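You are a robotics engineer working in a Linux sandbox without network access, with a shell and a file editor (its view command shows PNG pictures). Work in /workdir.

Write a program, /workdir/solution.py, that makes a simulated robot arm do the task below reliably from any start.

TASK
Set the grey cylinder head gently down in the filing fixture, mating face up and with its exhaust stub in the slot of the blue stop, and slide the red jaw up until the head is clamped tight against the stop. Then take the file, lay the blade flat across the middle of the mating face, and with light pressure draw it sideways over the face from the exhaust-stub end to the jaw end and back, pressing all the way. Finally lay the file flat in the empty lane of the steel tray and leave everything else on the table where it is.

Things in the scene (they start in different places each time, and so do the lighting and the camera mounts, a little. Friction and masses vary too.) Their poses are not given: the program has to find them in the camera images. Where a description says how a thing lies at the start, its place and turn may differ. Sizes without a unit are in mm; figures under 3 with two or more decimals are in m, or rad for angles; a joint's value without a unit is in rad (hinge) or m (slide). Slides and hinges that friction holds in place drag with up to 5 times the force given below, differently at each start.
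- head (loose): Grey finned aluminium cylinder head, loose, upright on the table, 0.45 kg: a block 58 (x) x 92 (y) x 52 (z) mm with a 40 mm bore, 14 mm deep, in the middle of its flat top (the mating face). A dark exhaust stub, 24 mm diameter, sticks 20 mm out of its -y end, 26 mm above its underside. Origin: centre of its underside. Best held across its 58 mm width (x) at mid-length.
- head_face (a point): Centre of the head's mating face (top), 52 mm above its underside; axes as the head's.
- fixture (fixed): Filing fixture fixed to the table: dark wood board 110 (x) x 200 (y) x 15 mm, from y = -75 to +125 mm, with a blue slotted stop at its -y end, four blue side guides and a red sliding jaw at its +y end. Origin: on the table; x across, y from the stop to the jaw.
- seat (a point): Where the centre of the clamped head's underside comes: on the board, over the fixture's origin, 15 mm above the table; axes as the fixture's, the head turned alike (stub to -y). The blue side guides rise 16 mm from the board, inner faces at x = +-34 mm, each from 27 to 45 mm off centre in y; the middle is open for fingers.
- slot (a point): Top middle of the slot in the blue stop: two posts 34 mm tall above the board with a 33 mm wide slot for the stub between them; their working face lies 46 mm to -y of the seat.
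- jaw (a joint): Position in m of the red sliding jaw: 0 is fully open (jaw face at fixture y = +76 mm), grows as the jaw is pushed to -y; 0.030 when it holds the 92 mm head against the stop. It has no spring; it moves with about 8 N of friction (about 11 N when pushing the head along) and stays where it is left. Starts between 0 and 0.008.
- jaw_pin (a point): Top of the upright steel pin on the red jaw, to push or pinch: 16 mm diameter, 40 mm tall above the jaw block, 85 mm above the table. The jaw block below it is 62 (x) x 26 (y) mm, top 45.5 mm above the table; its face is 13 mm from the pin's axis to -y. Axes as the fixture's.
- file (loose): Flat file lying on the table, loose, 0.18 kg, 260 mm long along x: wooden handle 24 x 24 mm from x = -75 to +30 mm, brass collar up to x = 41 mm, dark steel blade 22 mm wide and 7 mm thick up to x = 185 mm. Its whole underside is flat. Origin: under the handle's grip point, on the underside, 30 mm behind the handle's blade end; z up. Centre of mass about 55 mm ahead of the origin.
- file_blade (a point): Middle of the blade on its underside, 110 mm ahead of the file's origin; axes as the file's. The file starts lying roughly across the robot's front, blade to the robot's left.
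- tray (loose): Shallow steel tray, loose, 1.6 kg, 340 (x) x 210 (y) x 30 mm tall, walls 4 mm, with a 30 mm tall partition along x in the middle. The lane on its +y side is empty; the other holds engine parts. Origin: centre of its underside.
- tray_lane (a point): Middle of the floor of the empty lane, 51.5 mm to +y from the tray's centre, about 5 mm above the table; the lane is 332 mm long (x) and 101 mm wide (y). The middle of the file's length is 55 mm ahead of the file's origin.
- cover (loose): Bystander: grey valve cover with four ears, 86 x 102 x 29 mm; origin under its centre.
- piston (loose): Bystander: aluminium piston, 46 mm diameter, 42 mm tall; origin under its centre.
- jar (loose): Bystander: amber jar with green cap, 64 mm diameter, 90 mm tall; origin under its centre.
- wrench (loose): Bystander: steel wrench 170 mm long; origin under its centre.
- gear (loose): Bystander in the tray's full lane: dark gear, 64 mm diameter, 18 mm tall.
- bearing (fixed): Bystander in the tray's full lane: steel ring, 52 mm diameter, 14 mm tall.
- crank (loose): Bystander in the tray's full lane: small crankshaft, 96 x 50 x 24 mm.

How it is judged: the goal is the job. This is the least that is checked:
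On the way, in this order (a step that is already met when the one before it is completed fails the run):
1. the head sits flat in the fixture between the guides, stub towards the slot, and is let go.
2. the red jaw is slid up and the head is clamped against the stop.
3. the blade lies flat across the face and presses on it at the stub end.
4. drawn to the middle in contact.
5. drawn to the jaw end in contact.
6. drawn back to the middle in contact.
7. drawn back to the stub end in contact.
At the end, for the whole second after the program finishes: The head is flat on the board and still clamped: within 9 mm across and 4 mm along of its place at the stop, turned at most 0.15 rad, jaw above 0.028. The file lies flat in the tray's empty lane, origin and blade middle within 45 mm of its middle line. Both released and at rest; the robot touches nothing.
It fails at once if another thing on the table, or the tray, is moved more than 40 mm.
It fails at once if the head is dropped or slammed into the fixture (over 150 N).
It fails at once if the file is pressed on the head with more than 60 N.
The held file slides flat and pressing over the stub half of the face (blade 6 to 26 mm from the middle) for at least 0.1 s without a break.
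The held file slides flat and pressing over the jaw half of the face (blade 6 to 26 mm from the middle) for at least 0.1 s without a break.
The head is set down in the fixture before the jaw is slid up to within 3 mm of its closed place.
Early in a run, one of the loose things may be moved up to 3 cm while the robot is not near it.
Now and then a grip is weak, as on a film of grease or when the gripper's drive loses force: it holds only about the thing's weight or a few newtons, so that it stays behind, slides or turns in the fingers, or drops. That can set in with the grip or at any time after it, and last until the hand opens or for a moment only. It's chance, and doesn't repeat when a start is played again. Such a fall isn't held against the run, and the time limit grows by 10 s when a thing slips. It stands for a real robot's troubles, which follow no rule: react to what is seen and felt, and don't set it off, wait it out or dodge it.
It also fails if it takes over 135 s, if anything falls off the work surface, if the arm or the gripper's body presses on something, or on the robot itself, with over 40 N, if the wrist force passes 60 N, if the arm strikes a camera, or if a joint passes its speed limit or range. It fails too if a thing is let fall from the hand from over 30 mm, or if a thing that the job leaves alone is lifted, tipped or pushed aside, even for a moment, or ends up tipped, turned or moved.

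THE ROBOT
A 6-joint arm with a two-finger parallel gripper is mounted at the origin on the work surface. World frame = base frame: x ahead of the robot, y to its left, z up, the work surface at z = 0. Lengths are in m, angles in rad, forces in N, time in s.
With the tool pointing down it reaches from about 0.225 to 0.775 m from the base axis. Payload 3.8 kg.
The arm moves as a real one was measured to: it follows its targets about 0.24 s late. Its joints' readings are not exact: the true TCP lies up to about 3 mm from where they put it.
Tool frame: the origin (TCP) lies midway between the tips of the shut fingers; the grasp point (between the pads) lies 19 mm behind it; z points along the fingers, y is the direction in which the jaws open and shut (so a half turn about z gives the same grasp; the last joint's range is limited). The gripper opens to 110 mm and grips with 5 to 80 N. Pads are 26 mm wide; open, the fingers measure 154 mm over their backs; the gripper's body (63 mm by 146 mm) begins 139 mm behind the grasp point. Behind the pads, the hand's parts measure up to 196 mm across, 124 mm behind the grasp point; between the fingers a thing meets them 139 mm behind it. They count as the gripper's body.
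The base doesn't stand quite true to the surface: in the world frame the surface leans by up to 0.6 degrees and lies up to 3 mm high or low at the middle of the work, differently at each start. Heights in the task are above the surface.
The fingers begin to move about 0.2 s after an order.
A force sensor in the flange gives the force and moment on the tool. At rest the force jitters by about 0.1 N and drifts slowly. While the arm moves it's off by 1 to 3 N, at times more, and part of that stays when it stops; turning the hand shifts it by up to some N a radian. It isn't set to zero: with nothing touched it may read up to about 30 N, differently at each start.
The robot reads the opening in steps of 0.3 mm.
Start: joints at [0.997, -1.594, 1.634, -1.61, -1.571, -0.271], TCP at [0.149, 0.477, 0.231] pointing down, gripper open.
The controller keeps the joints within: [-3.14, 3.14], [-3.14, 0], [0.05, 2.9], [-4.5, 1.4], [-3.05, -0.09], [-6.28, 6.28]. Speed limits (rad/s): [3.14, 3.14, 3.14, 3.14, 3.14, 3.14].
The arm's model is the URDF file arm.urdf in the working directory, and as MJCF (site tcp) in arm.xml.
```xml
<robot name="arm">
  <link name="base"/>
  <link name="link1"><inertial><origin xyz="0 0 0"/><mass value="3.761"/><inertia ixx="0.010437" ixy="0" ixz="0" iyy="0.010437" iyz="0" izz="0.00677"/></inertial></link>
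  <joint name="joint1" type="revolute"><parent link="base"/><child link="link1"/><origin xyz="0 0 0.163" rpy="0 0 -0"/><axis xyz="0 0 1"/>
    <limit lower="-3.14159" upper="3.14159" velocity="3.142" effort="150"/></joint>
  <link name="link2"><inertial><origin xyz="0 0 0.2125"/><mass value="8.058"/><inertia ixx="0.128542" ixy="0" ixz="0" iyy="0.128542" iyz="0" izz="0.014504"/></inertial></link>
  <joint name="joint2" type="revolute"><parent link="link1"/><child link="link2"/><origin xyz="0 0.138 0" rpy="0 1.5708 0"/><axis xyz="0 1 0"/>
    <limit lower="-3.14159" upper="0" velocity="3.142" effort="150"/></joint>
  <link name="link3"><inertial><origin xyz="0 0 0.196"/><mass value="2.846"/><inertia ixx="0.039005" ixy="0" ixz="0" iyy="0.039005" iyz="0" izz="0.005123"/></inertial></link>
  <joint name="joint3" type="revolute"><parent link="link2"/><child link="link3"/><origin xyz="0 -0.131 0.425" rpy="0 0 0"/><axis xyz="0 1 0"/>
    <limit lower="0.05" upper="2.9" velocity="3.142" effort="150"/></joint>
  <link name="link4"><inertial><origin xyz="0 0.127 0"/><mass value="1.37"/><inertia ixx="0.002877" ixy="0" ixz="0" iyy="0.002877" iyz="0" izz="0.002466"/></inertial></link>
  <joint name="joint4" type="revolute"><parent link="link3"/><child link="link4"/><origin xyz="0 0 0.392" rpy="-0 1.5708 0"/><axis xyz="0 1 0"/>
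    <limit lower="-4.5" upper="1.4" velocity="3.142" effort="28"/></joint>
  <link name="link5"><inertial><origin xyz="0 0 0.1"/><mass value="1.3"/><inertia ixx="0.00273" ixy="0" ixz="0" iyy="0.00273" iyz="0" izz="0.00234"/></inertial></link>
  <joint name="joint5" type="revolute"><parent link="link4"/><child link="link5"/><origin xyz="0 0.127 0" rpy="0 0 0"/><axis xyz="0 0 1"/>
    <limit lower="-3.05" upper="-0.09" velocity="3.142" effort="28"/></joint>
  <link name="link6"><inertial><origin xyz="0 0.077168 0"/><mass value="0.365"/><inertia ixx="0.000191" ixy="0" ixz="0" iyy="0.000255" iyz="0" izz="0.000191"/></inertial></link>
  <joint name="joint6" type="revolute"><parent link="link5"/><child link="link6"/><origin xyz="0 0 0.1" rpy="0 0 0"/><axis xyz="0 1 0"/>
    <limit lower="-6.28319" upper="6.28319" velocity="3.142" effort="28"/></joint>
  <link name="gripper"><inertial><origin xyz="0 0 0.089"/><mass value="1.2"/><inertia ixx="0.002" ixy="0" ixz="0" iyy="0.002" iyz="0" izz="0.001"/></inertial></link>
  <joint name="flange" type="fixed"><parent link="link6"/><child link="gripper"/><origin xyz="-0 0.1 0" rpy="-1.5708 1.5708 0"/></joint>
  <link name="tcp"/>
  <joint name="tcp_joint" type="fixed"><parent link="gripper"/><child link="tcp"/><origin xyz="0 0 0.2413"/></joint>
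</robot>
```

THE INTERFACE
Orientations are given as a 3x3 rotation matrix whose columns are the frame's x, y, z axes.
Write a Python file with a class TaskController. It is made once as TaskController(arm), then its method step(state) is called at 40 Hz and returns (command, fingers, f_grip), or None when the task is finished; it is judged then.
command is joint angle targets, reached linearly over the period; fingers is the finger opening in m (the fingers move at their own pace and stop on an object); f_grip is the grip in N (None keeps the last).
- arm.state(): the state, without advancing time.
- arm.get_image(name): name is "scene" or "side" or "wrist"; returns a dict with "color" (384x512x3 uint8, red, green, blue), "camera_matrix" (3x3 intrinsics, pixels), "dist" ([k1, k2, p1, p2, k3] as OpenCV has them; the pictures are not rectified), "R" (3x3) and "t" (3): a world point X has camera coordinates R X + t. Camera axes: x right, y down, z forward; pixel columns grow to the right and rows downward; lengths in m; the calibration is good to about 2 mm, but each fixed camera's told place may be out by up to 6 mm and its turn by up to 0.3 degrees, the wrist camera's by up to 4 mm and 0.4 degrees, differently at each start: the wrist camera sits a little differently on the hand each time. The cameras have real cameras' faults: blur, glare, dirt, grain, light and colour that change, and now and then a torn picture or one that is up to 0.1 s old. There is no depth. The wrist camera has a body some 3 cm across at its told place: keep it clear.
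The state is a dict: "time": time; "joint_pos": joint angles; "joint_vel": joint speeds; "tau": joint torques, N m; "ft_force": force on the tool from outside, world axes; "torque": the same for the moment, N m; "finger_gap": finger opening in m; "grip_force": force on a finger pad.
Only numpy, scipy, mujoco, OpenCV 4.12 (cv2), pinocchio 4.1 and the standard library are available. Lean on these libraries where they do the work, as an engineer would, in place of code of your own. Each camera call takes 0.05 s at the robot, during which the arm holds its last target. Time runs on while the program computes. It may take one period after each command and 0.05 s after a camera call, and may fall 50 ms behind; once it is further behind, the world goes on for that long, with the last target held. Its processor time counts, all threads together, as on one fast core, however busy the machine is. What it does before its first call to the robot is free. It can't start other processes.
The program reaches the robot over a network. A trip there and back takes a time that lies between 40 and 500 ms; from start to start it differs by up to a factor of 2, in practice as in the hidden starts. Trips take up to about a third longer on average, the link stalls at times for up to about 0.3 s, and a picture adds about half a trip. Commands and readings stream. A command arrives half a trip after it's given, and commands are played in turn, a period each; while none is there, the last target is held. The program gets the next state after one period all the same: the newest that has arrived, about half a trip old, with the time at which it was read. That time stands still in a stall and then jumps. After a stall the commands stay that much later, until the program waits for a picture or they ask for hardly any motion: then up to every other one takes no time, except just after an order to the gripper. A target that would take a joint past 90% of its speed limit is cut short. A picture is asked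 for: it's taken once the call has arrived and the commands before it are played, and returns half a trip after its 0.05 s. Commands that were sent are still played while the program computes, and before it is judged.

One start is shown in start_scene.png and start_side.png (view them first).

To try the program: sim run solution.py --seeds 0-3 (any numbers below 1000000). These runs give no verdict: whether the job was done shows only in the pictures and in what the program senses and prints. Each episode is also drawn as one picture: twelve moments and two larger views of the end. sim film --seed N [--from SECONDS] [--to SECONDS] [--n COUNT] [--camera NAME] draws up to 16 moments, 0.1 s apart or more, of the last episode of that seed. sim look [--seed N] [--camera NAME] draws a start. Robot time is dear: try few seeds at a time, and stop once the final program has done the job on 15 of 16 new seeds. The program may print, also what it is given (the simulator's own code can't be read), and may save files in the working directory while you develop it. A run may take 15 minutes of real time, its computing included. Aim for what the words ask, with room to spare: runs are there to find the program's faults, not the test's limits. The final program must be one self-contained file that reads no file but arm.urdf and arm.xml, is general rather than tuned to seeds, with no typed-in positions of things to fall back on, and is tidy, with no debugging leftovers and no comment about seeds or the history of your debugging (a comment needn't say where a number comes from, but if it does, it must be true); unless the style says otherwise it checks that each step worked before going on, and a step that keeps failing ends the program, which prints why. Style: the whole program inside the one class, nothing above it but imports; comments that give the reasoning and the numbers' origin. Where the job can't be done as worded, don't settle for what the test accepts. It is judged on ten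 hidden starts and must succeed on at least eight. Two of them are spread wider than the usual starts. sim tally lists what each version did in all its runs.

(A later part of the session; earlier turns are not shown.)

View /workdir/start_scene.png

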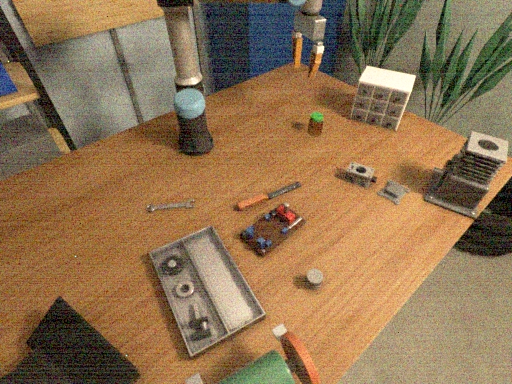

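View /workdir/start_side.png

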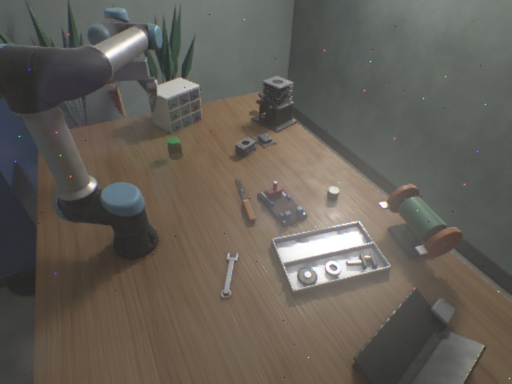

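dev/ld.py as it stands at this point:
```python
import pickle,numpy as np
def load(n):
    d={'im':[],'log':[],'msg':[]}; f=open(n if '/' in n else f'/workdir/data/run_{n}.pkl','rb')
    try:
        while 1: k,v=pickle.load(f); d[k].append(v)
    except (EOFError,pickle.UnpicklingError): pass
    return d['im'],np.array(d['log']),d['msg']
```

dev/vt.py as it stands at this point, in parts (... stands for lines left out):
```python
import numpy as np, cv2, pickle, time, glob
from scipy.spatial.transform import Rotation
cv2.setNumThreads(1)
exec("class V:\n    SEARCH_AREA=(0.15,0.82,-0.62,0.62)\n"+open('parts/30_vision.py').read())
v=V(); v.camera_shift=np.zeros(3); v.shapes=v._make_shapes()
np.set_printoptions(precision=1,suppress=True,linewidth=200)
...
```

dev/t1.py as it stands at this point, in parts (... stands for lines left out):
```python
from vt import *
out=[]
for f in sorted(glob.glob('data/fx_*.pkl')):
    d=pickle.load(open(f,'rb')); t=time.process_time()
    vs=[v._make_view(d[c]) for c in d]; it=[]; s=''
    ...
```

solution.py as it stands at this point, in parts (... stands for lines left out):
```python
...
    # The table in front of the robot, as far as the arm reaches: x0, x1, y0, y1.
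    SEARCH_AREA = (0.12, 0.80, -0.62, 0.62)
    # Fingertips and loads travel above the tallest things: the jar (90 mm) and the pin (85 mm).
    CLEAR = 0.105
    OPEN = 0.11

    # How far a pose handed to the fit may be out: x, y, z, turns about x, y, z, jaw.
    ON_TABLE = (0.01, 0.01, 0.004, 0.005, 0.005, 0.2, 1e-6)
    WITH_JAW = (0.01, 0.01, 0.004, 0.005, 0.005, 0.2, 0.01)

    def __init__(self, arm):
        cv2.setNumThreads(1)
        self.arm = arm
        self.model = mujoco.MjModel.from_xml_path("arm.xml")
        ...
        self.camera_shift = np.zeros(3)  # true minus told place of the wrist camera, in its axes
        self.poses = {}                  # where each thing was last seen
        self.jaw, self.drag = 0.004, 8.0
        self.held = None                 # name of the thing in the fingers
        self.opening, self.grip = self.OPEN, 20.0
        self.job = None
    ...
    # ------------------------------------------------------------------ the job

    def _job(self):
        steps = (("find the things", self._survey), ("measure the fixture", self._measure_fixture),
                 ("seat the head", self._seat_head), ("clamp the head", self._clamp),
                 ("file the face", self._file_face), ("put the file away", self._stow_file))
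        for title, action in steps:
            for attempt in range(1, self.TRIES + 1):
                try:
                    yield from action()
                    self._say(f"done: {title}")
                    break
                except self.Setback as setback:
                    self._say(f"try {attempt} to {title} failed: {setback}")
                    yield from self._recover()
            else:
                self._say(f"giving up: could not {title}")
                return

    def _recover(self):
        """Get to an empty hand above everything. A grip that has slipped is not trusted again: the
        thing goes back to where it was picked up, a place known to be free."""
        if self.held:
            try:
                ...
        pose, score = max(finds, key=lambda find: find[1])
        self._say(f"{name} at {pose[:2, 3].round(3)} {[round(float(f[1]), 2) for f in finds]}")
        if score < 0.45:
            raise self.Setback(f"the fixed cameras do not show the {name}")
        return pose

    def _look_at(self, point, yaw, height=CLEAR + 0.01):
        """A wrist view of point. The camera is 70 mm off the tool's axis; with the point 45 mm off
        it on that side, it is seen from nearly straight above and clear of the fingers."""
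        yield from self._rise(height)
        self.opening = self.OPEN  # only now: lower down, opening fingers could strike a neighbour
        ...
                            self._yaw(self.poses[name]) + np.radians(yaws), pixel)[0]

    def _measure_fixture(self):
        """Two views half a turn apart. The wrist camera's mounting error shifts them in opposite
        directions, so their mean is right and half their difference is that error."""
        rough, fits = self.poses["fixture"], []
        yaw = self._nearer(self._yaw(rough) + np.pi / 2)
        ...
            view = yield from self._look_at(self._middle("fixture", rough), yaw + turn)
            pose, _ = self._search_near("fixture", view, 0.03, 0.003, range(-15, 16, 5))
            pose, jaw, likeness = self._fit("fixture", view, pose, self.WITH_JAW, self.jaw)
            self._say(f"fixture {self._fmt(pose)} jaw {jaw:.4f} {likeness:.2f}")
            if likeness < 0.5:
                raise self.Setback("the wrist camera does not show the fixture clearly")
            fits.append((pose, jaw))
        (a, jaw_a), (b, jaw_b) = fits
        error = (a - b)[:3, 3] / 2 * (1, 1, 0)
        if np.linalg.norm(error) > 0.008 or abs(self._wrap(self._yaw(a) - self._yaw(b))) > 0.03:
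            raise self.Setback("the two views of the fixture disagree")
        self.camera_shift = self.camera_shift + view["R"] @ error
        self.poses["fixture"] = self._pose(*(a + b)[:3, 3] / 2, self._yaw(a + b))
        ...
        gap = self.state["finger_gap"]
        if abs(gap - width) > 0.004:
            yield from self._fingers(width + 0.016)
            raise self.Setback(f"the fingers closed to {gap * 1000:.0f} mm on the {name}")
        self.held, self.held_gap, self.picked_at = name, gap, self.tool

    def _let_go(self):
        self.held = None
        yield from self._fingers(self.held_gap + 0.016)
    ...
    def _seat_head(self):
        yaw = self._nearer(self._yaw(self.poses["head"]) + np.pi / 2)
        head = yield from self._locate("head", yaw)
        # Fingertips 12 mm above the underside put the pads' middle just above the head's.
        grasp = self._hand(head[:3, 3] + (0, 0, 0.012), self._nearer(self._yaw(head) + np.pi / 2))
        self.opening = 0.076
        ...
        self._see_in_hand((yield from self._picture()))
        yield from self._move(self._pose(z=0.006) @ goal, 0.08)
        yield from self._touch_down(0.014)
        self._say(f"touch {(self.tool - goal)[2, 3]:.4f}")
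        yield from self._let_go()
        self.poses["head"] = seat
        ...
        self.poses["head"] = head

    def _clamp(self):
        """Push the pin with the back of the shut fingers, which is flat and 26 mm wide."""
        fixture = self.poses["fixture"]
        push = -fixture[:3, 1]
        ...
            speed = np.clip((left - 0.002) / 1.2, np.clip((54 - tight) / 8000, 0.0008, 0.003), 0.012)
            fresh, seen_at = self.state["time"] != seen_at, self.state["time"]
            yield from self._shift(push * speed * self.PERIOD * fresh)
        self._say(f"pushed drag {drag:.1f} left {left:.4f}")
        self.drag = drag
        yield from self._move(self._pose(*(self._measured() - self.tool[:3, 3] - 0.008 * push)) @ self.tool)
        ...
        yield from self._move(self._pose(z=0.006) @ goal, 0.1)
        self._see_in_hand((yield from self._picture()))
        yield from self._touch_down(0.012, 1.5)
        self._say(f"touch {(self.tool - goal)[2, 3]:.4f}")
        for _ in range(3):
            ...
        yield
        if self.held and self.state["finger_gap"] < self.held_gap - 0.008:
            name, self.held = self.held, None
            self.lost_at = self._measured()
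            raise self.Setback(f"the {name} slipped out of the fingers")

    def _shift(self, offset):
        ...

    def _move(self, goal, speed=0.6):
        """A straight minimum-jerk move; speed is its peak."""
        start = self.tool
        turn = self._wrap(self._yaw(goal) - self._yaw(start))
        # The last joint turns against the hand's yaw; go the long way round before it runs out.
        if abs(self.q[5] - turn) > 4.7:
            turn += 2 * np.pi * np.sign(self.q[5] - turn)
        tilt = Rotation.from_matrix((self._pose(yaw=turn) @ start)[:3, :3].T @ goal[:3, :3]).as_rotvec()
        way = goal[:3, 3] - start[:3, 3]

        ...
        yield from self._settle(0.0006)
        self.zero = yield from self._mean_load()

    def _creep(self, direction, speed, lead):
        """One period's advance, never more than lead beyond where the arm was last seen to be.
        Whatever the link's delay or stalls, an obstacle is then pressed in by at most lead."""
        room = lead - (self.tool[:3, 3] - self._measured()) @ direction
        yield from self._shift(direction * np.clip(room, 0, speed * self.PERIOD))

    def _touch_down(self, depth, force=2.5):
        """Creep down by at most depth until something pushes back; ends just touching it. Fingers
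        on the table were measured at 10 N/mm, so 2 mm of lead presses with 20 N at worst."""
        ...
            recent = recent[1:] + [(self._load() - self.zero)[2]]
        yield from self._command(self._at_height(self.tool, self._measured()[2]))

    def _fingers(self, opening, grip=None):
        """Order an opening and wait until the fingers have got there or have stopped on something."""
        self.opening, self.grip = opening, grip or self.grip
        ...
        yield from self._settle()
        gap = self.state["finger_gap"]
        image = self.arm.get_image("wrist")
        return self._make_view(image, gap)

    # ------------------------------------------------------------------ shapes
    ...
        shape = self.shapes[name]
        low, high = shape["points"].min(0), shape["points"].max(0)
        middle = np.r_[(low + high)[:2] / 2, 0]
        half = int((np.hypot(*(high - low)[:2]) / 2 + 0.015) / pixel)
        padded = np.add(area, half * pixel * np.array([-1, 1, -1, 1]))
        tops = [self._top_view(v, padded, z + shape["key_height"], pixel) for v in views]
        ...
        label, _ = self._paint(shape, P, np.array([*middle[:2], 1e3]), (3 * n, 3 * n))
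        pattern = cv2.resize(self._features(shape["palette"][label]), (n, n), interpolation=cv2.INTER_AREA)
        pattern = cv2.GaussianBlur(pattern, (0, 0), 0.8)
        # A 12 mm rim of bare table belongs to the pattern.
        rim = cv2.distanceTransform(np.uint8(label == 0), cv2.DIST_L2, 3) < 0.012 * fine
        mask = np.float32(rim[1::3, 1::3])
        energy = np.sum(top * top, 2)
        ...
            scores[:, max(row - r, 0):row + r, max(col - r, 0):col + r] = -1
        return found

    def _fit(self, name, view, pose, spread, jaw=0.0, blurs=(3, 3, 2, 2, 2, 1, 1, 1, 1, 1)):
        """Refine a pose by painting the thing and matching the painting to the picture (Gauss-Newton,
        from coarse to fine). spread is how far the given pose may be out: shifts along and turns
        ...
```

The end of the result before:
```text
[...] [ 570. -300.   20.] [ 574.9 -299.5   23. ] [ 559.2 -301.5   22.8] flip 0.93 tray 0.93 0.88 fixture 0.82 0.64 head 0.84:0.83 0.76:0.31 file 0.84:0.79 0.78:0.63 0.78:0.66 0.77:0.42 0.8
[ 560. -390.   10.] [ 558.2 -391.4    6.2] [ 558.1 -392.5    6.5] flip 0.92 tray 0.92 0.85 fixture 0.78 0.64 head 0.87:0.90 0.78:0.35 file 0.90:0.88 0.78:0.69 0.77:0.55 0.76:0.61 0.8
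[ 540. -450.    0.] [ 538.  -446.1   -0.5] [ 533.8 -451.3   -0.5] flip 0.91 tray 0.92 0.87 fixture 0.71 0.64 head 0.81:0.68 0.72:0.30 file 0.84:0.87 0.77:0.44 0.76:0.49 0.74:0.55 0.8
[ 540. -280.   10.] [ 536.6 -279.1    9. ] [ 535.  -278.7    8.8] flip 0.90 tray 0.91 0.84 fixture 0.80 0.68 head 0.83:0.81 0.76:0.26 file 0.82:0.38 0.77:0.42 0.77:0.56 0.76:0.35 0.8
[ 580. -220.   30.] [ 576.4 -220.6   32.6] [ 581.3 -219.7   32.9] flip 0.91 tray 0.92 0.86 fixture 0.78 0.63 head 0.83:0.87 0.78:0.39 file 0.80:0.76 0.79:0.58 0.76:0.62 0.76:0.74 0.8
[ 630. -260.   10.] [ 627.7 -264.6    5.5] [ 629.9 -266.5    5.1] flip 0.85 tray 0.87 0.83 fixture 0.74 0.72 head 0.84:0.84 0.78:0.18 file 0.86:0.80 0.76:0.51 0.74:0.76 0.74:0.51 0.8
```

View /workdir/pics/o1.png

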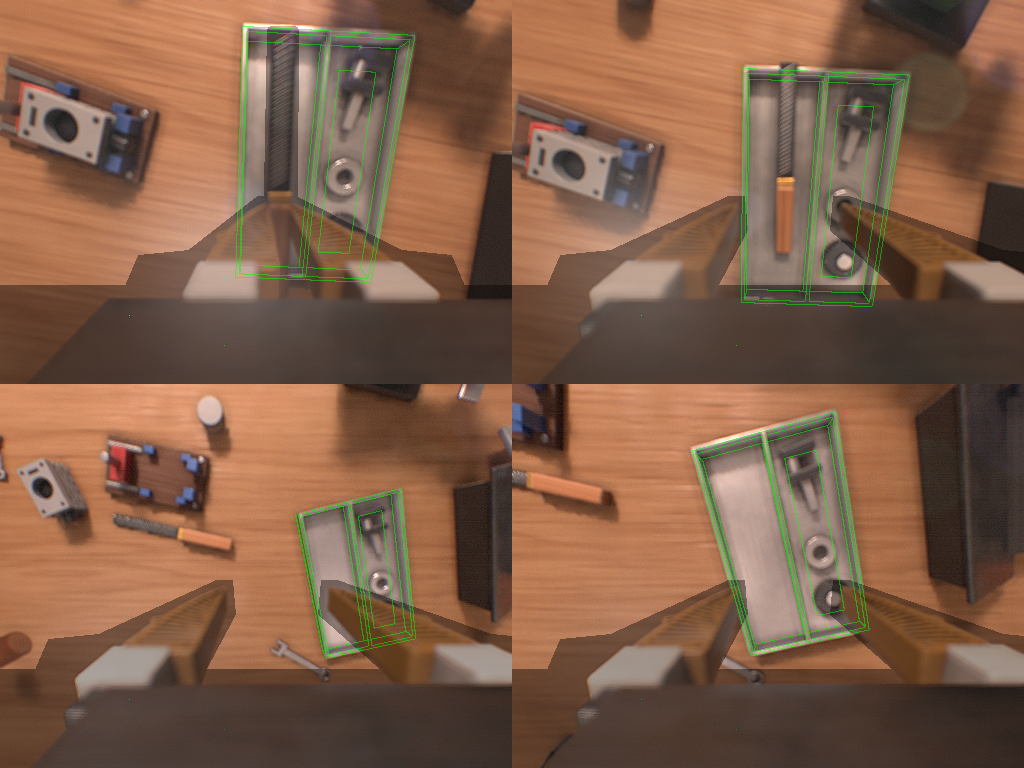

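```bash
cd /workdir; cat > dev/t4.py <<'E'
from vt import *
o=[]
for f in ['0a059','944c8','ca8a8','ee619']:
    d=pickle.load(open(f'data/fx_{f}.pkl','rb')); vs=[v._make_view(d[c]) for c in d]
    for n,px,yaws in (("tray", 0.01, range(0, 360, 10)), ("fixture", 0.006, range(0, 360, 10)),("head", 0.004, range(0, 180, 15)), ("file", 0.005, range(0, 181, 10))):
        r=v._search(n,vs,v.SEARCH_AREA,0,np.radians(yaws),px,4); p=r[0][0]
        if n!='file': vs=[v._without(w,**{n:p}) for w in vs]
    print([fmt(p)[[0,1,5]] for p,_ in r])
    o.append(np.hstack([draw(w,[('file',p,0) for p,_ in r[1:]],2)[200:620,200:900] for w in vs]))
cv2.imwrite('pics/o1.png',np.vstack(o))
E
python dev/t4.py
```

View /workdir/pics/o1.png

```text
[array([ 159.6, -417.1,   50. ]), array([755.8, 465.4,  10. ]), array([616.2, 263.3,  70. ]), array([462.5,   2.4, 120. ])]
[array([768.3, 446.2,  20. ]), array([737.6, 287.5, 150. ]), array([615.4, 235.8,  80. ]), array([498.8, -21.7, 110. ])]
[array([597.5, 292.4,  60. ]), array([518.3, 311.2,  20. ]), array([760., 485.,   0.]), array([ 260.4, -449.2,   80. ])]
[array([434.6, -49.2, 100. ]), array([ 177.4, -407.5,   30. ]), array([755.8, 465.4,  10. ]), array([656.2, 278.3,  70. ])]
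```

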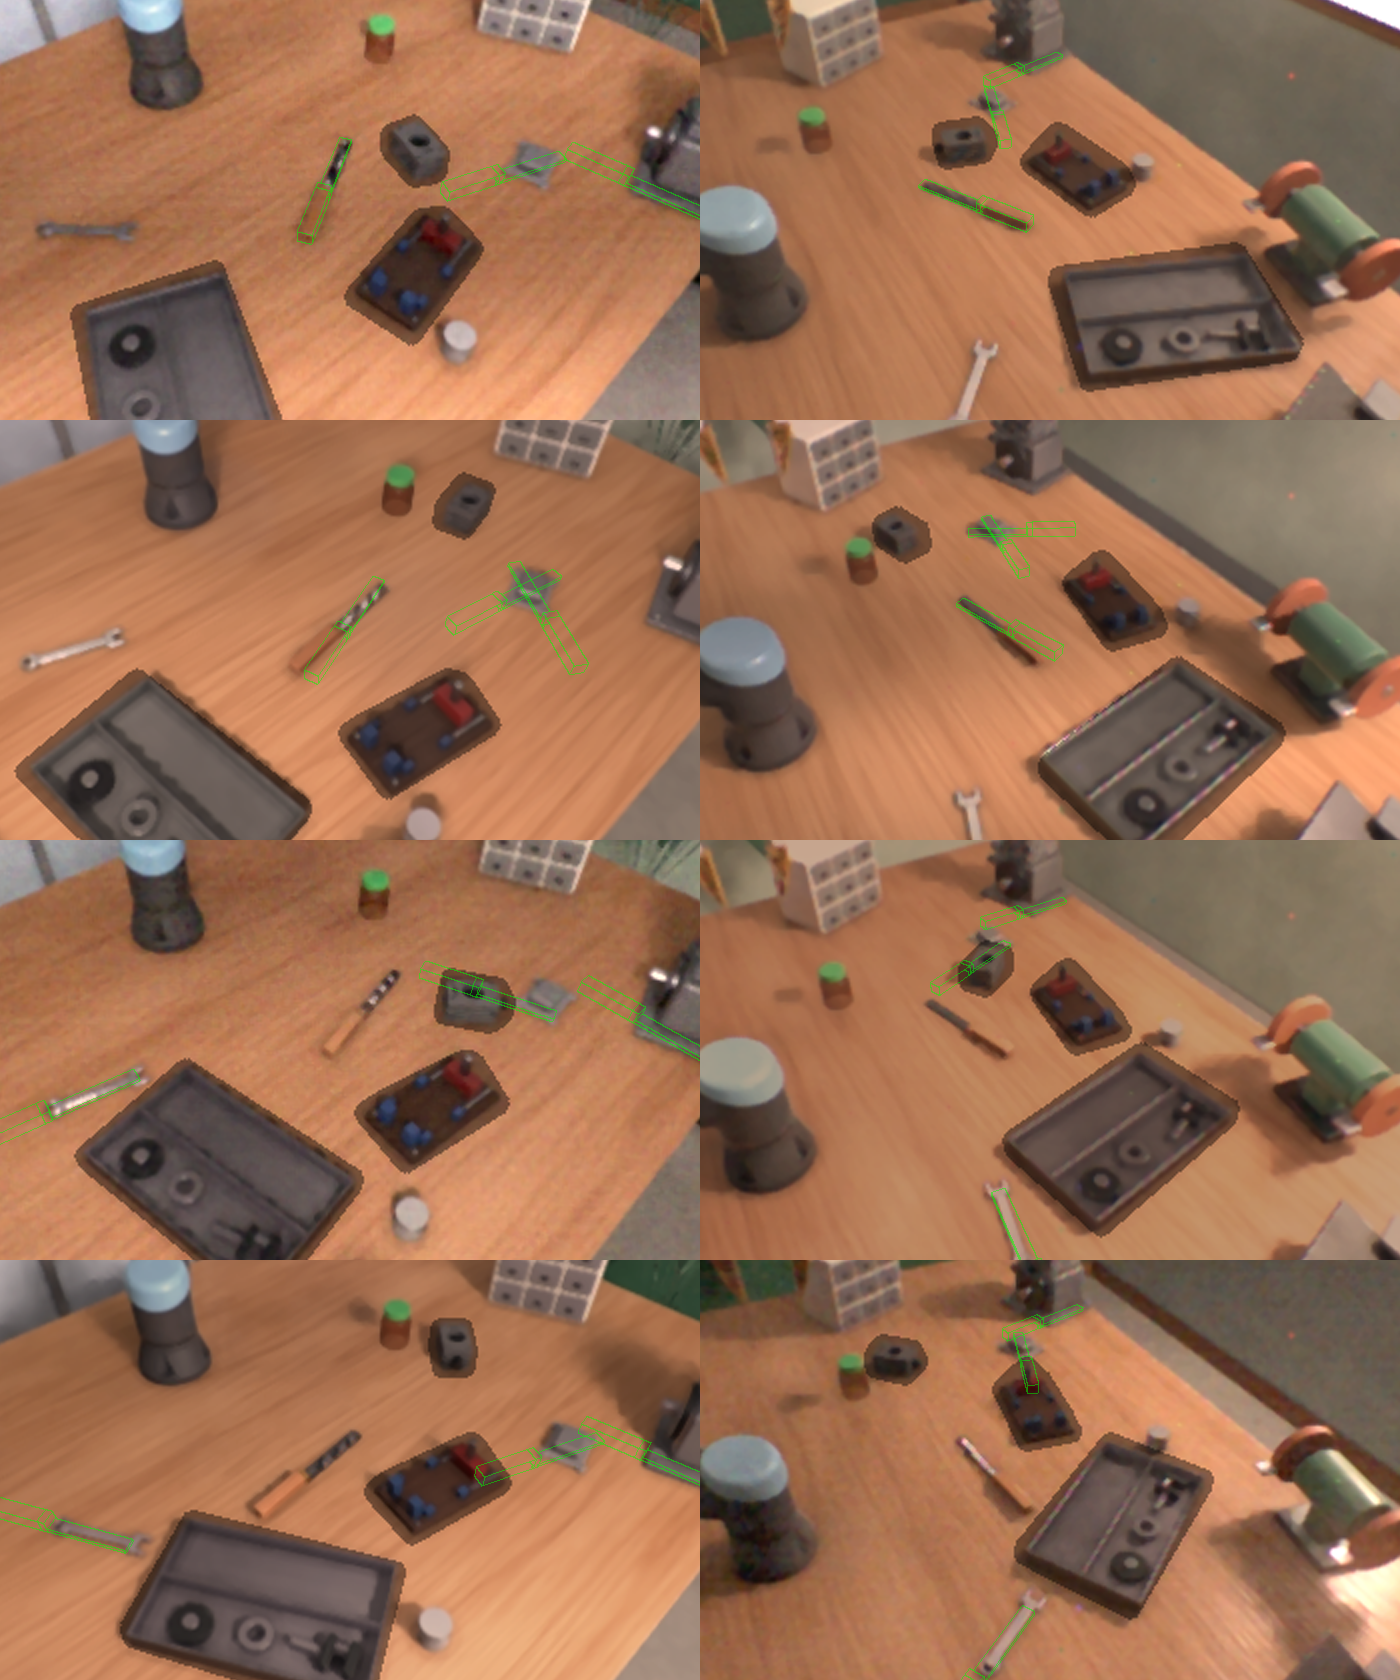

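```bash
cd /workdir; cat > parts/10_job.py <<'E'
    # ------------------------------------------------------------------ the job

    def _job(self):
        steps = (("find the things", self._survey), ("measure the fixture", self._measure_fixture),
                 ("seat the head", self._seat_head), ("clamp the head", self._clamp),
                 ("file the face", self._file_face), ("put the file away", self._stow_file),
                 ("leave the head clamped", self._confirm_clamp))
        for title, action in steps:
            for attempt in range(1, self.TRIES + 1):
                try:
                    yield from action()
                    self._say(f"done: {title}")
                    break
                except self.Setback as setback:
                    self._say(f"try {attempt} to {title} failed: {setback}")
                    yield from self._recover()
            else:
                self._say(f"giving up: could not {title}")
                return

    def _recover(self):
        """Get to an empty hand above everything. A grip that has slipped is not trusted again: the
        thing is set down at a place known to be free, usually where it was picked up."""
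        if self.held:
            try:
                if np.linalg.norm((self.tool - self.free_place)[:2, 3]) > 0.05:
                    yield from self._travel(self.free_place, self.table + self.CLEAR)
                else:
                    yield from self._travel(self.free_place, self.tool[2, 3])
                # In a light grip a crooked thing rights itself against the table without force.
                self.grip = 10.0
                yield from self._move(self._pose(z=0.003) @ self.free_place, 0.12)
                yield from self._settle()
                self.poses[self.held] = self.free_place @ self.in_hand
            except self.Setback as setback:
                self._say(f"while setting it down, {setback}")
        if self.held:
            yield from self._let_go()
        yield from self._rise(self.LOOK)

    def _survey(self):
        """Rough poses from the two fixed cameras. They show the thin file too poorly, so that is
        left to the wrist camera."""
        yield from self._wait(0.1)
        views = [self._make_view(self.arm.get_image(name)) for name in ("scene", "side")]
        for name, pixel, yaws in (("tray", 0.01, range(0, 180, 10)), ("fixture", 0.006, range(0, 360, 10)),
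                                  ("head", 0.004, range(0, 180, 15))):
            # A top view only roughly suits slanting cameras, so its best few finds are checked
            # against the pictures in true perspective.
            finds = self._search(name, views, self.SEARCH_AREA, 0, np.radians(yaws), pixel, 3)
            scores = [score + np.mean([self._fit(name, view, pose, self.ON_TABLE, blurs=(2, 2, 1, 1))[2]
                                       for view in views]) for pose, score in finds]
            self._say(f"{name} {np.round(scores, 2)}")  #DBG
            if max(scores) < 0.9:
                raise self.Setback(f"the fixed cameras do not show the {name}")
            self.poses[name] = finds[np.argmax(scores)][0]
            if name == "tray":
                self.poses[name] = self._empty_lane_left(self.poses[name], views)
            views = [self._without(view, **{name: self.poses[name]}) for view in views]

    def _measure_fixture(self):
        """Two views half a turn apart. The wrist camera's mounting error shifts them in opposite
        directions, so their mean is right and half their difference is that error."""
        rough, fits = self.poses["fixture"], []
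        yaw = self._nearer(self._yaw(rough) + np.pi / 2)
        for turn in (0, np.pi):
            view = yield from self._look_at(self._middle("fixture", rough), yaw + turn)
            pose = self._search_near("fixture", view, rough, 0.03, 0.003, range(-15, 16, 5))[0][0]
            pose, jaw, likeness = self._fit("fixture", view, pose, self.WITH_JAW, self.jaw)
            self._say(f"fixture {self._fmt(pose)} jaw {jaw:.4f} {likeness:.2f}")  #DBG
            if likeness < 0.5:
                raise self.Setback("the wrist camera does not show the fixture clearly")
            fits.append((pose, jaw))
        (a, jaw_a), (b, jaw_b) = fits
        error = (a - b)[:3, 3] / 2 * (1, 1, 0)
        if np.linalg.norm(error) > 0.009 or abs(self._wrap(self._yaw(a) - self._yaw(b))) > 0.03:
            raise self.Setback("the two views of the fixture disagree")
        self.camera_shift = self.camera_shift + view["R"] @ error
        self.poses["fixture"] = self._pose(*(a + b)[:3, 3] / 2, self._yaw(a + b))
        self.jaw, self.table = (jaw_a + jaw_b) / 2, self.poses["fixture"][2, 3]

    def _seat_head(self):
        head = yield from self._locate("head")
        # Fingertips 12 mm above the underside put the pads' middle just above the head's.
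        grasp = self._hand((head @ (0, 0, 0.012, 1))[:3], self._nearer(self._yaw(head) + np.pi / 2))
        grasp[2, 3] = max(grasp[2, 3], self._ground_under_fingers(grasp, 0.076) + 0.005)
        self.opening = 0.076
        yield from self._travel(grasp, self.LOOK)
        yield from self._move(grasp, 0.2)
        # 25 N holds several times the head's weight, yet slips before the wrist is overloaded.
        yield from self._take("head", head, 0.058, 25.0)

        # 6 mm short of the stop: the stub is well into the slot, and the jaw at least 16 mm away.
        seat = self.poses["fixture"] @ self._pose(y=0.006, z=0.015)
        goal = seat @ np.linalg.inv(self.in_hand)
        yield from self._travel(goal, goal[2, 3] + self.CLEAR - 0.020)
        yield from self._move(self._pose(z=0.04) @ goal, 0.2)
        # So near its place, a head that has crept in the fingers is better set down, allowing for
        # the creep, than carried back.
        seen, slide, turn = yield from self._see_in_hand()
        if slide > 0.025 or turn > 0.3:
            raise self.Setback("the head has slipped in the fingers")
        if slide > 0.003 or turn > 0.04:
            self._say(f"the head has crept {slide * 1000:.0f} mm and {turn:.2f} rad in the fingers")
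            goal = seat @ np.linalg.inv(seen)
            yield from self._travel(goal, self.tool[2, 3])
        yield from self._set_down(goal, 0.005)
        self.poses["head"] = seat
        yield from self._let_go()
        across, along, up, turned = yield from self._inspect_fixture()
        # Between the guides it has 5 mm to either side; resting on one it is 8 mm or more too high.
        if abs(across) > 0.006 or not -0.003 < along < 0.025 or up > 0.007 or abs(turned) > 0.12:
            raise self.Setback("the head does not sit between the guides")

    def _clamp(self):
        """Push the pin with the back of the shut fingers, which is flat and 26 mm wide."""
        fixture = self.poses["fixture"]
        push = -fixture[:3, 1]
        # With the tips 30 mm below the pin's top, contact was felt 15 mm from the tool's axis. The
        # back of the pin is at y = 97 mm less the jaw's position.
        closed = (fixture @ (0, 0.097 - 0.030 + 0.015, 0.055, 1))[:3]
        start = self._hand(closed - (0.030 - self.jaw + 0.009) * push, self._nearer(self._yaw(fixture)))
        self.opening, self.grip = 0.0, 60.0
        yield from self._travel(start, self.LOOK)
        yield from self._move(start, 0.2)
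        yield from self._tare()

        # The jaw drags with anything from 8 to 43 N and the wrist may bear 60 N, so the stop is told
        # by a rise over the drag felt on the way. The arm yields about 1 mm per 4 N and its force is
        # heard of up to a second late: near the end, speed is cut to the force there is to spare.
        recent, seen_at = [0.0] * 5, None
        for _ in range(round(25 / self.PERIOD)):
            recent = recent[1:] + [np.linalg.norm((self._load() - self.zero)[:3])]
            force, left = np.median(recent), (closed - self._measured()) @ push
            if left > 0.007:
                self.drag = max(self.drag, force)
            tight = min(self.drag + 11, 51)
            if force > tight or left < -0.010:
                break
            speed = np.clip((left - 0.002) / 1.2, np.clip((54 - tight) / 8000, 0.0008, 0.003), 0.012)
            fresh, seen_at = self.state["time"] != seen_at, self.state["time"]  # stand still in a stall
            yield from self._shift(push * speed * self.PERIOD * fresh)
        self._say(f"the jaw dragged with {self.drag:.0f} N and was pushed up with {force:.0f} N")
        self._say(f"left {left:.4f}")  #DBG
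        yield from self._move(self._pose(*(self._measured() - self.tool[:3, 3] - 0.006 * push)) @ self.tool)
        self.jaw, self.poses["head"] = 0.030, fixture @ self._pose(z=0.015)
        if not (yield from self._is_clamped()) or force <= tight:
            self.drag = max(self.drag, min(force, 40))  # if that was only drag, push harder next time
            raise self.Setback("the head is not tight against the stop")

    def _is_clamped(self):
        across, along, up, turned = yield from self._inspect_fixture()
        return self.jaw > 0.0285 and abs(along) < 0.0025 and abs(across) < 0.007 and up < 0.007 and abs(turned) < 0.1

    def _confirm_clamp(self):
        """Filing might have worked the jaw loose. The look takes some 5 of the 135 s allowed."""
        if self.state["time"] < 120 and not (yield from self._is_clamped()):
            yield from self._clamp()

    def _pick_file(self):
        file = yield from self._locate("file")
        # As near the collar as the 26 mm pads allow, to shorten the blade's lever; the camera looks
        # down on the blade.
        grasp = self._hand((file @ (0.013, 0, 0, 1))[:3], self._yaw(file) + np.pi)
        ground = self._ground_under_fingers(grasp, 0.042)
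        self.opening = 0.042
        yield from self._travel(grasp, self.LOOK)
        # The handle is only 24 mm tall and the camera knows heights to some 5 mm, so the fingertips
        # feel for the table and then grip just clear of it.
        if not (yield from self._set_down(self._at_height(grasp, ground), 0.007)):
            raise self.Setback("the fingertips did not find the table beside the file")
        if ground == self.table:
            self.table = self.tool[2, 3]
        file = self._at_height(file, self.tool[2, 3])
        yield from self._move(self._pose(z=0.0015) @ self.tool)
        # Full grip: only the pads' friction keeps the file from turning when the blade presses.
        yield from self._take("file", file, 0.024, 80.0)

    def _file_face(self):
        yield from self._pick_file()
        fixture = self.poses["fixture"]
        # The blade points away from the robot, which keeps the hand well within reach.
        yaw = self._yaw(fixture) + np.pi * (fixture[:2, 0] @ fixture[:2, 3] < 0)
        middle = (self.poses["head"] @ (0, 0, 0.052, 1))[:2]
        tool_on_blade = self._pose(x=-0.110) @ np.linalg.inv(self.in_hand)

        def blade(y, z, pitch):
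            return self._pose(*(middle + y * fixture[:2, 1]), z, yaw) @ self._twist((0, 0, 0), (0, pitch, 0))

        # At 32 mm from the middle the 22 mm blade is 3 mm from the end of the face, 8 from the pin.
        # Under load the grip was seen to yield by about 0.01 rad, so the tip starts that much low.
        end, z, pitch = 0.032, self.table + 0.067, 0.01
        goal = blade(-end, z, pitch) @ tool_on_blade
        yield from self._travel(goal, self.table + self.CLEAR)
        yield from self._move(self._pose(z=0.012) @ goal, 0.15)
        yield from self._check_hold()
        if not (yield from self._set_down(goal, 0.005, 1.5)):
            raise self.Setback("the blade does not press on the face")
        z += (self.tool - goal)[2, 3]
        touched, load = z, self._load() - self.zero
        self._say(f"touch {(self.tool - goal)[2, 3]:.4f}")  #DBG

        def press(y):
            """One period of force control. The held blade was measured at 5 N/mm; this gain mends an
            error in about 1.5 s, slow enough for the link's delay."""
            nonlocal z, load
            load = load + 0.2 * (self._load() - self.zero - load)
            z -= 0.00013 * (self.PRESS - load[2]) * self.PERIOD
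            if abs(z - touched) > 0.005:
                raise self.Setback("the file gives way in the fingers")
            yield from self._command(blade(y, z, pitch) @ tool_on_blade)

        # The blade is flat once the face pushes near its middle rather than at an edge, 29 mm out.
        # Where it pushes follows from the moment; the tilt is made about that point.
        flat = 0
        for _ in range(round(8 / self.PERIOD)):
            yield from press(-end)
            at = blade(-end, z, pitch)
            sensor = (self.tool @ (0, 0, -self.SENSOR, 1))[:3]
            moment = load[3:] + np.cross(sensor - at[:3, 3], load[:3])
            ahead = np.clip(-moment @ at[:3, 1] / max(load[2], 2.0), -0.029, 0.029)
            tilt = -0.25 * ahead * self.PERIOD
            pitch, z = pitch + tilt, z + ahead * tilt
            flat = flat + 1 if abs(ahead) < 0.018 and abs(load[2] - self.PRESS) < 1.5 else max(flat - 2, 0)
            if flat > 15:
                break
        else:
            raise self.Setback("the blade will not lie flat on the face")
        self._say(f"flat: pitch {pitch:.3f} z {z - touched:.4f} ahead {ahead:.3f} F {load[2]:.1f}")  #DBG

        # There and back in 7 s, then a second more for the last readings to come in.
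        forces = []
        for u in np.linspace(0, 8 / 7, round(8 / self.PERIOD)):
            yield from press(-end * np.cos(2 * np.pi * min(u, 1)))
            forces.append(load[2])
            if load[2] < 2.0:
                raise self.Setback("the blade lost its pressure on the face")
        self._say(f"drawn there and back with {min(forces):.1f} to {max(forces):.1f} N")
        yield from self._move(self._pose(z=0.012) @ self.tool)

    def _stow_file(self):
        if self.held:
            yield from self._check_hold()
        else:
            yield from self._locate("file")
            if self._is_in_lane(self.poses["file"]):
                return
            yield from self._pick_file()

        def over_lane():
            tray = self.poses["tray"]
            lane = self._pose(*(tray @ (0, 0.0515, 0, 1))[:2], self.table + 0.005, self._nearer(self._yaw(tray)) + np.pi)
            return lane @ self._pose(x=-0.055) @ np.linalg.inv(self.in_hand)

        yield from self._travel(over_lane(), self.table + self.CLEAR)
        view = yield from self._picture()
        self._measure_tray(self._without(view, file=self.tool @ self.in_hand))
        self.free_place = goal = over_lane()
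        yield from self._travel(goal, self.tool[2, 3])
        yield from self._check_hold(view)
        yield from self._move(self._pose(z=0.035) @ goal, 0.2)
        # The table's lean adds up to 5 mm between here and where its height was felt.
        yield from self._set_down(goal, 0.008)
        self._say(f"touch {(self.tool - goal)[2, 3]:.4f}")  #DBG
        self.poses["file"] = goal @ self.in_hand
        yield from self._let_go()
        if not self._is_in_lane((yield from self._locate("file"))):
            raise self.Setback("the file does not lie in the lane")

    def _is_in_lane(self, file):
        """Both ends inside the 332 x 101 mm lane, allowing for the file's 24 mm width."""
        ends = np.linalg.inv(self.poses["tray"]) @ file @ np.array([[-0.075, 0, 0, 1], [0.185, 0, 0, 1]]).T
        self._say(f"ends {ends[:3].T.round(3).tolist()}")  #DBG
        return np.all(np.abs(ends[0]) < 0.164) and np.all(np.abs(ends[1] - 0.0515) < 0.036)

    # ------------------------------------------------------------------ looking

    def _look_at(self, point, yaw, height=LOOK):
        """A wrist view of point. The camera is 70 mm off the tool's axis; with the point 45 mm off
        it on that side, it is seen from nearly straight above and clear of the fingers."""
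        yield from self._rise(self.LOOK)
        self.opening = self.OPEN  # only now: lower down, opening fingers could strike a neighbour
        yield from self._move(self._at_height(self._hand(point, yaw) @ self._pose(x=0.045), height))
        self.view = yield from self._picture()
        return self.view

    def _locate(self, name):
        """The exact pose of the head or the file, which may have been moved or dropped since it was
        last seen. It is looked for there first, then from high up across the robot's front."""
        def close_look():
            # With the hand turned as for the grip, the fingers stand beside the thing, not over it.
            yaw = self._yaw(self.poses[name])
            yaw = yaw + np.pi if name == "file" else self._nearer(yaw + np.pi / 2)
            view = yield from self._look_at(self._middle(name, self.poses[name]), yaw)
            return self._recognise(name, view, 0.06, 0.003, 1)

        if name in self.poses or self._recognise(name, self.view, 0.3, 0.005, 5):
            if (yield from close_look()):
                return self.poses[name]
        for azimuth in (None, 0.0, 0.7, -0.7):
            point = self.tool[:3, 3] if azimuth is None else 0.5 * np.array([np.cos(azimuth), np.sin(azimuth), 0])
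            point = point * min(1, 0.65 / np.hypot(*point[:2]))
            view = yield from self._look_at(point, np.arctan2(point[1], point[0]) + np.pi, 0.25)
            if self._recognise(name, view, 0.35, 0.005, 5) and (yield from close_look()):
                return self.poses[name]
        raise self.Setback(f"the {name} is nowhere to be seen lying upright")

    def _recognise(self, name, view, reach, pixel, count):
        """Search a wrist view within reach of the point that the hand is looking at, trying each find
        both ways round. Notes the pose and returns True if one is convincing."""
        centre = self._pose(*(self.tool @ (-0.045, 0, 0, 1))[:2], self.table)
        middle = self._pose(*self._middle(name, np.eye(4)))
        about = middle @ self._pose(yaw=np.pi) @ np.linalg.inv(middle)
        finds = self._search_near(name, view, centre @ np.linalg.inv(middle), reach, pixel, range(0, 360, 10), count)
        fits = [self._fit(name, view, start, self.ON_TABLE) for pose, _ in finds for start in (pose, pose @ about)]
        pose, _, likeness = max(fits, key=lambda fit: fit[2])
        self._say(f"{name} {self._fmt(pose)} {[round(f[2], 2) for f in fits]}")  #DBG
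        if likeness > self.CONVINCING[name]:
            self.poses[name] = self._pose(*pose[:3, 3], self._yaw(pose))
        return likeness > self.CONVINCING[name]

    def _inspect_fixture(self):
        """Measure the jaw and the head in the fixture. Returns how far the head is from its clamped
        place: across, along, up and turned. Both are taken from one picture, so its errors cancel."""
        fixture = self.poses["fixture"]
        for _ in range(2):
            view = yield from self._look_at(self._middle("fixture", fixture), self._nearer(self._yaw(fixture) + np.pi / 2))
            head, _, likeness = self._fit("head", view, self.poses["head"], (0.01, 0.01, 0.01, 0.005, 0.005, 0.2, 1e-6))
            seen, jaw, clearness = self._fit("fixture", self._without(view, head=head), fixture, self.WITH_JAW, self.jaw)
            self._say(f"head in fixture {self._fmt(np.linalg.inv(seen) @ head)} {likeness:.2f} fixture {self._fmt(np.linalg.inv(fixture) @ seen)} jaw {jaw:.4f} {clearness:.2f}")  #DBG
            if likeness > 0.6 and clearness > 0.4:
                place = np.linalg.inv(seen) @ head
                self.jaw, self.poses["head"] = jaw, fixture @ place
                return *(place @ (0, 0, 0.052, 1))[:3] - (0, 0, 0.067), self._yaw(place)
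        raise self.Setback("the head is not seen in the fixture")

    def _measure_tray(self, view):
        """The tray is loose and may have been moved since the survey."""
        pose = self._search_near("tray", view, self.poses["tray"], 0.055, 0.006, range(-18, 19, 3))[0][0]
        pose, _, likeness = self._fit("tray", self._halved(view), pose, self.ON_TABLE)
        self._say(f"tray {self._fmt(self.poses['tray'])} {self._fmt(pose)} {likeness:.2f}")  #DBG
        if likeness < 0.2:
            raise self.Setback("the wrist camera does not show the tray clearly")
        self.poses["tray"] = self._pose(*pose[:2, 3], self.table, self._yaw(pose))

    def _empty_lane_left(self, tray, views):
        """The tray's pose, turned if need be so that the lane with less detail in it is at +y."""
        detail = np.zeros(2)
        for view in views:
            for i, y in enumerate((-0.0515, 0.0515)):
                lane, _ = self._top_view({**view, "P": view["P"] @ tray}, (-0.12, 0.12, y - 0.02, y + 0.02), 0.015, 0.004)
                # Walls and their shadows run along the lane, so only change along it counts.
                lane = cv2.GaussianBlur(lane.mean(2), (0, 0), 1)
                detail[i] += np.abs(lane[:, 4:] - lane[:, :-4]).mean()
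        self._say(f"lanes {detail.round(1)}")  #DBG
        return tray if detail[1] < detail[0] else tray @ self._pose(yaw=np.pi)

    def _ground_under_fingers(self, grasp, opening):
        """The height of the table, or of the fixture or tray where a fingertip would meet them."""
        x, y = np.meshgrid(np.linspace(-0.014, 0.014, 8), np.outer((-1, 1), opening / 2 + np.linspace(-0.002, 0.008, 4)))
        tips, top = grasp @ np.array([x.ravel(), y.ravel(), 0 * x.ravel(), np.ones(x.size)]), 0
        for name in ("fixture", "tray"):
            # Painted from straight above at 1 mm a pixel, the shape becomes a map of its heights.
            P = np.array([[1000., 0, 0, 200], [0, 1000, 0, 200], [0, 0, 0, 1]])
            heights = self._paint(self.shapes[name], P, np.array([0, 0, 1e3]), (400, 400), self.jaw)[1]
            col, row = np.clip(self._project(P @ np.linalg.inv(self.poses[name]), tips[:3].T), 0, 399).astype(int).T
            top = max(top, heights[row, col].max())
        return self.table + top / 1000

    def _fmt(self, p):  #DBG
        return np.r_[p[:3, 3] * 1e3, np.degrees(Rotation.from_matrix(p[:3, :3]).as_euler('xyz'))].round(1).tolist()  #DBG

    # ------------------------------------------------------------------ holding

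    def _take(self, name, pose, width, grip):
        """Close on the thing, lift it a little and make sure that it has come along."""
        yield from self._settle()
        yield from self._fingers(0.0, grip)
        gap = self.state["finger_gap"]
        # The pads give: at full grip the opening reads 3 mm less than the thing's width.
        if not -0.006 < gap - width < 0.003:
            yield from self._fingers(width + 0.018)
            raise self.Setback(f"the fingers closed to {gap * 1000:.0f} mm on the {name}")
        self.held, self.held_gap, self.free_place = name, gap, self.tool
        self.in_hand = np.linalg.inv(self.tool) @ pose
        yield from self._move(self._pose(z=0.02) @ self.tool)
        yield from self._check_hold()

    def _let_go(self):
        self.held = None
        yield from self._fingers(self.held_gap + 0.018)

    def _see_in_hand(self, view=None):
        """The held thing's pose in the tool frame, and how far it has slid and turned there. The flat
        pads let it only slide along them and turn about the closing axis: the head's x, the file's y."""
        name = self.held
        spread = {"head": (0.002, 0.01, 0.01, 0.2, 0.005, 0.01, 1e-6),
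                  "file": (0.01, 0.002, 0.002, 0.005, 0.2, 0.01, 1e-6)}[name]
        for _ in range(2):  # a poor likeness may be only a bad picture
            view = view or (yield from self._picture())
            pose, _, likeness = self._fit(name, view, view["tool"] @ self.in_hand, spread)
            seen = np.linalg.inv(view["tool"]) @ pose
            change = np.linalg.inv(self.in_hand) @ seen
            self._say(f"in hand {self._fmt(change)} {likeness:.2f}")  #DBG
            if likeness > self.CONVINCING[name] / 2:
                return seen, np.linalg.norm(change[:3, 3]), Rotation.from_matrix(change[:3, :3]).magnitude()
            view = None
        raise self.Setback(f"the {name} is not seen where it was gripped")

    def _check_hold(self, view=None):
        """In a sound grip the pictures scatter by up to 4 mm and 0.04 rad."""
        _, slide, turn = yield from self._see_in_hand(view)
        if slide > 0.007 or turn > 0.07:
            raise self.Setback(f"the {self.held} has slipped {slide * 1000:.0f} mm and {turn:.2f} rad in the fingers")

E
python - <<'E'
s=open('parts/20_motion.py').read()
a=s.index("    def _touch_down("); b=s.index("    def _fingers(")
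c=s.index("    def _creep(")
s=s[:c]+'''    def _set_down(self, goal, doubt, force=2.5):
        """Go down to goal, whose height is uncertain by doubt, and end just touching. Returns whether
        a touch was felt. The command never runs more than 2 mm ahead of where the arm was last seen,
        so whatever the link's delay, a contact (measured at 10 N/mm) stays near 20 N at worst."""
        yield from self._move(self._pose(z=doubt) @ goal, 0.2 if self.held is None else 0.08)
        yield from self._tare()
        recent = [0.0] * 3
        for _ in range(round(15 / self.PERIOD)):
            if np.median(recent) > force:
                yield from self._command(self._at_height(self.tool, self._measured()[2]))
                return True
            if self.tool[2, 3] < goal[2, 3] - doubt - 0.003:
                break
            room = 0.002 - (self._measured()[2] - self.tool[2, 3])
            yield from self._shift((0, 0, -np.clip(room, 0, 0.004 * self.PERIOD)))
            recent = recent[1:] + [(self._load() - self.zero)[2]]
        return False

'''+s[b:]
s=s.replace('''        # The last joint turns against the hand's yaw; go the long way round before it runs out.
        if abs(self.q[5] - turn) > 4.7:
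            turn += 2 * np.pi * np.sign(self.q[5] - turn)
''','''        # The last joint follows the base's swing and turns against the hand's yaw. Turn the short way,
        # but favour the middle of that joint's range and never leave it.
        last = self.q[5] + np.arctan2(*goal[1::-1, 3]) - np.arctan2(*start[1::-1, 3])
        turn = min((t for t in turn + 2 * np.pi * np.arange(-1, 2) if abs(last - t) < 5.9),
                   key=lambda t: abs(t) + 0.2 * abs(last - t))
''')
s=s.replace('''            self.lost_at = self._measured()
''','''            self.poses[name] = self._at_height(self._forward(self.state["joint_pos"]) @ self.in_hand, self.table)
''')
s=s.replace('''        return self._make_view(image, gap)''','''        return {**self._make_view(image, gap), "tool": self.tool}''')
s=s.replace('''        start = self.tool
''','''        start = self.tool
        if np.allclose(start, goal, atol=1e-4):
            return
''')
open('parts/20_motion.py','w').write(s)
s=open('parts/30_vision.py').read()
s=s.replace('''    def _fit(self''','''    def _search_near(self, name, view, pose, reach, pixel, degrees, count=1):
        x, y, z = self._middle(name, pose)
        return self._search(name, [view], (x - reach, x + reach, y - reach, y + reach), z,
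                            self._yaw(pose) + np.radians(degrees), pixel, count)

    def _middle(self, name, pose):
        """The middle of a thing's underside."""
        points = self.shapes[name]["points"]
        return (pose @ np.r_[(points.min(0) + points.max(0))[:2] / 2, 0, 1])[:3]

    def _fit(self''')
s=s.replace("/ 2 + 0.015) / pixel","/ 2 + 0.02) / pixel").replace("A 12 mm rim","An 18 mm rim").replace("< 0.012 * fine","< 0.018 * fine")
open('parts/30_vision.py','w').write(s)
s=open('parts/00_head.py').read()
s=s.replace('''    CLEAR = 0.105
    OPEN = 0.11
''','''    CLEAR = 0.100
    LOOK = 0.115  # fingertip height for close views
    OPEN = 0.11
    # Light pressure: well above the force sensor's error, and about 60% of the load at which the
    # file was seen to turn in the fingers.
    PRESS = 6.0
    # Moments are given about a point this far behind the TCP (moment over force in test pushes).
    SENSOR = 0.341
''').replace('''
    def __init__''','''    # The likeness above which a fit is believed. The file's teeth glint, so it scores lower.
    CONVINCING = {"head": 0.65, "file": 0.55}

    def __init__''').replace('''        self.held = None ''','''        self.table = 0.0
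        self.held = None ''')
open('parts/00_head.py','w').write(s)
E
cat > dev/build.sh <<'E'
cd /workdir; cat parts/*.py | grep -v '#DBG' | cat -s | sed 's/^class Task/\nclass Task/' > solution.py; cat parts/*.py dev/wrap.py > dev/logged.py
E
sh dev/build.sh
cat > dev/t5.py <<'E'
import sys,glob,pickle,time,numpy as np; sys.path.insert(0,'.')
from ld import load
ns={}; exec(''.join(open(f).read() for f in sorted(glob.glob('parts/*.py'))),ns); T=ns['TaskController']
class A:
    def __init__(s,d): s.d=d
    def get_image(s,n): return s.d[n]
if __name__=='__main__':
  for f in sorted(glob.glob('data/fx_*.pkl')):
    c=T(A(pickle.load(open(f,'rb')))); c.state={'time':0}; c.q=np.array([0.997, -1.594, 1.634, -1.61, -1.571, -0.271]); c.tool=c._forward(c.q)
    m=[]; c._say=m.append; t=time.process_time(); list(c._survey()); print(m,round(np.degrees(c._yaw(c.poses['tray']))),round(time.process_time()-t,2))
  print(c._inverse(c._pose(yaw=.2)@c.tool,c.q)-c.q, c._inverse(c._hand(c.tool[:3,3],c._yaw(c.tool)+.2),c.q)-c.q)
  ims,L,_=load('5faa3')
  for i in (7,8):
    im=ims[i]; c.tool=im['tool']; c.camera_shift=im['shift']; c._say=print; t=time.process_time(); c._recognise('file',c._make_view(im,im['gap']),.3,.005,5); print(time.process_time()-t)
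E
python dev/t5.py
```

```text
['tray [1.37 1.08 1.14]', 'lanes [ 7.6 54.2]', 'fixture [1.66 0.8  0.82]', 'head [1.63 1.04 0.92]'] -20 0.65
['tray [1.47 1.18 1.15]', 'lanes [45.7  5.1]', 'fixture [1.69 1.33 1.09]', 'head [1.62 1.09 0.78]'] 20 0.66
['tray [1.48 1.13 1.15]', 'lanes [45.4  6.8]', 'fixture [1.65 1.25 1.04]', 'head [1.7  1.1  0.88]'] 20 0.65
['tray [1.46 1.16 1.13]', 'lanes [42.3  4.8]', 'fixture [1.63 0.79 0.66]', 'head [1.58 1.03 0.81]'] 10 0.63
['tray [1.19 0.95 1.02]', 'lanes [ 7.2 65. ]', 'fixture [1.49 1.1  0.96]', 'head [1.55 1.01 1.05]'] -10 0.66
['tray [1.37 1.11 1.06]', 'lanes [52.9  4.8]', 'fixture [1.61 0.97 0.7 ]', 'head [1.69 1.01 0.82]'] 0 0.68
['tray [1.43 1.07 1.06]', 'lanes [50.7  4.2]', 'fixture [1.62 1.37 0.69]', 'head [1.69 1.09 0.88]'] 0 0.67
['tray [1.31 1.07 1.  ]', 'lanes [49.5  4.2]', 'fixture [1.61 1.07 1.02]', 'head [1.6  1.07 0.72]'] 10 0.71
['tray [1.52 1.26 1.11]', 'lanes [28.4  2.5]', 'fixture [1.61 0.94 0.96]', 'head [1.64 0.99 0.94]'] 10 0.72
['tray [1.24 1.03 1.07]', 'lanes [10.4 42.9]', 'fixture [1.62 1.19 0.97]', 'head [1.66 1.1  0.84]'] -20 0.66
['tray [1.42 1.1  1.08]', 'lanes [45.6  3.5]', 'fixture [1.64 0.98 0.99]', 'head [1.63 1.   0.83]'] 20 0.67
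['tray [1.4  1.11 1.08]', 'lanes [58.4  4. ]', 'fixture [1.64 0.79 0.68]', 'head [1.74 1.08 0.85]'] 10 0.72
['tray [1.43 1.21 1.09]', 'lanes [46.3  1.5]', 'fixture [1.47 0.72 0.73]', 'head [1.47 1.   0.82]'] 0 0.72
['tray [1.41 1.12 1.1 ]', 'lanes [37.8  4.9]', 'fixture [1.66 1.24 0.68]', 'head [1.64 0.96 0.68]'] 10 0.68
['tray [1.51 1.16 1.12]', 'lanes [54.9  5.6]', 'fixture [1.6  1.04 0.62]', 'head [1.65 1.14 0.85]'] 30 0.66
['tray [1.19 0.95 0.98]', 'lanes [79.6  9.4]', 'fixture [1.36 1.38 1.04]', 'head [1.66 0.92 0.8 ]'] 10 0.67
[ 1.99999009e-01 -3.57247884e-07  3.77237509e-07  1.43193315e-08
  1.41237286e-06 -9.91294154e-07] [-1.41895767e-04 -6.84397785e-04  8.72226114e-04 -9.93174621e-04
  2.00399550e-04 -2.00141984e-01]
file [424.4, -79.5, 2.4, 0.1, -0.1, 63.6] [0.63, 0.03, 0.75, -0.05, 0.38, 0.01, 0.34, 0.35, 0.3, -0.14]
0.716964045000001
file [424.6, -79.6, 2.7, 0.1, -0.1, 63.7] [0.61, 0.01, 0.74, -0.07, 0.38, 0.0, 0.34, 0.36, 0.32, 0.07]
0.8225642069999992
```

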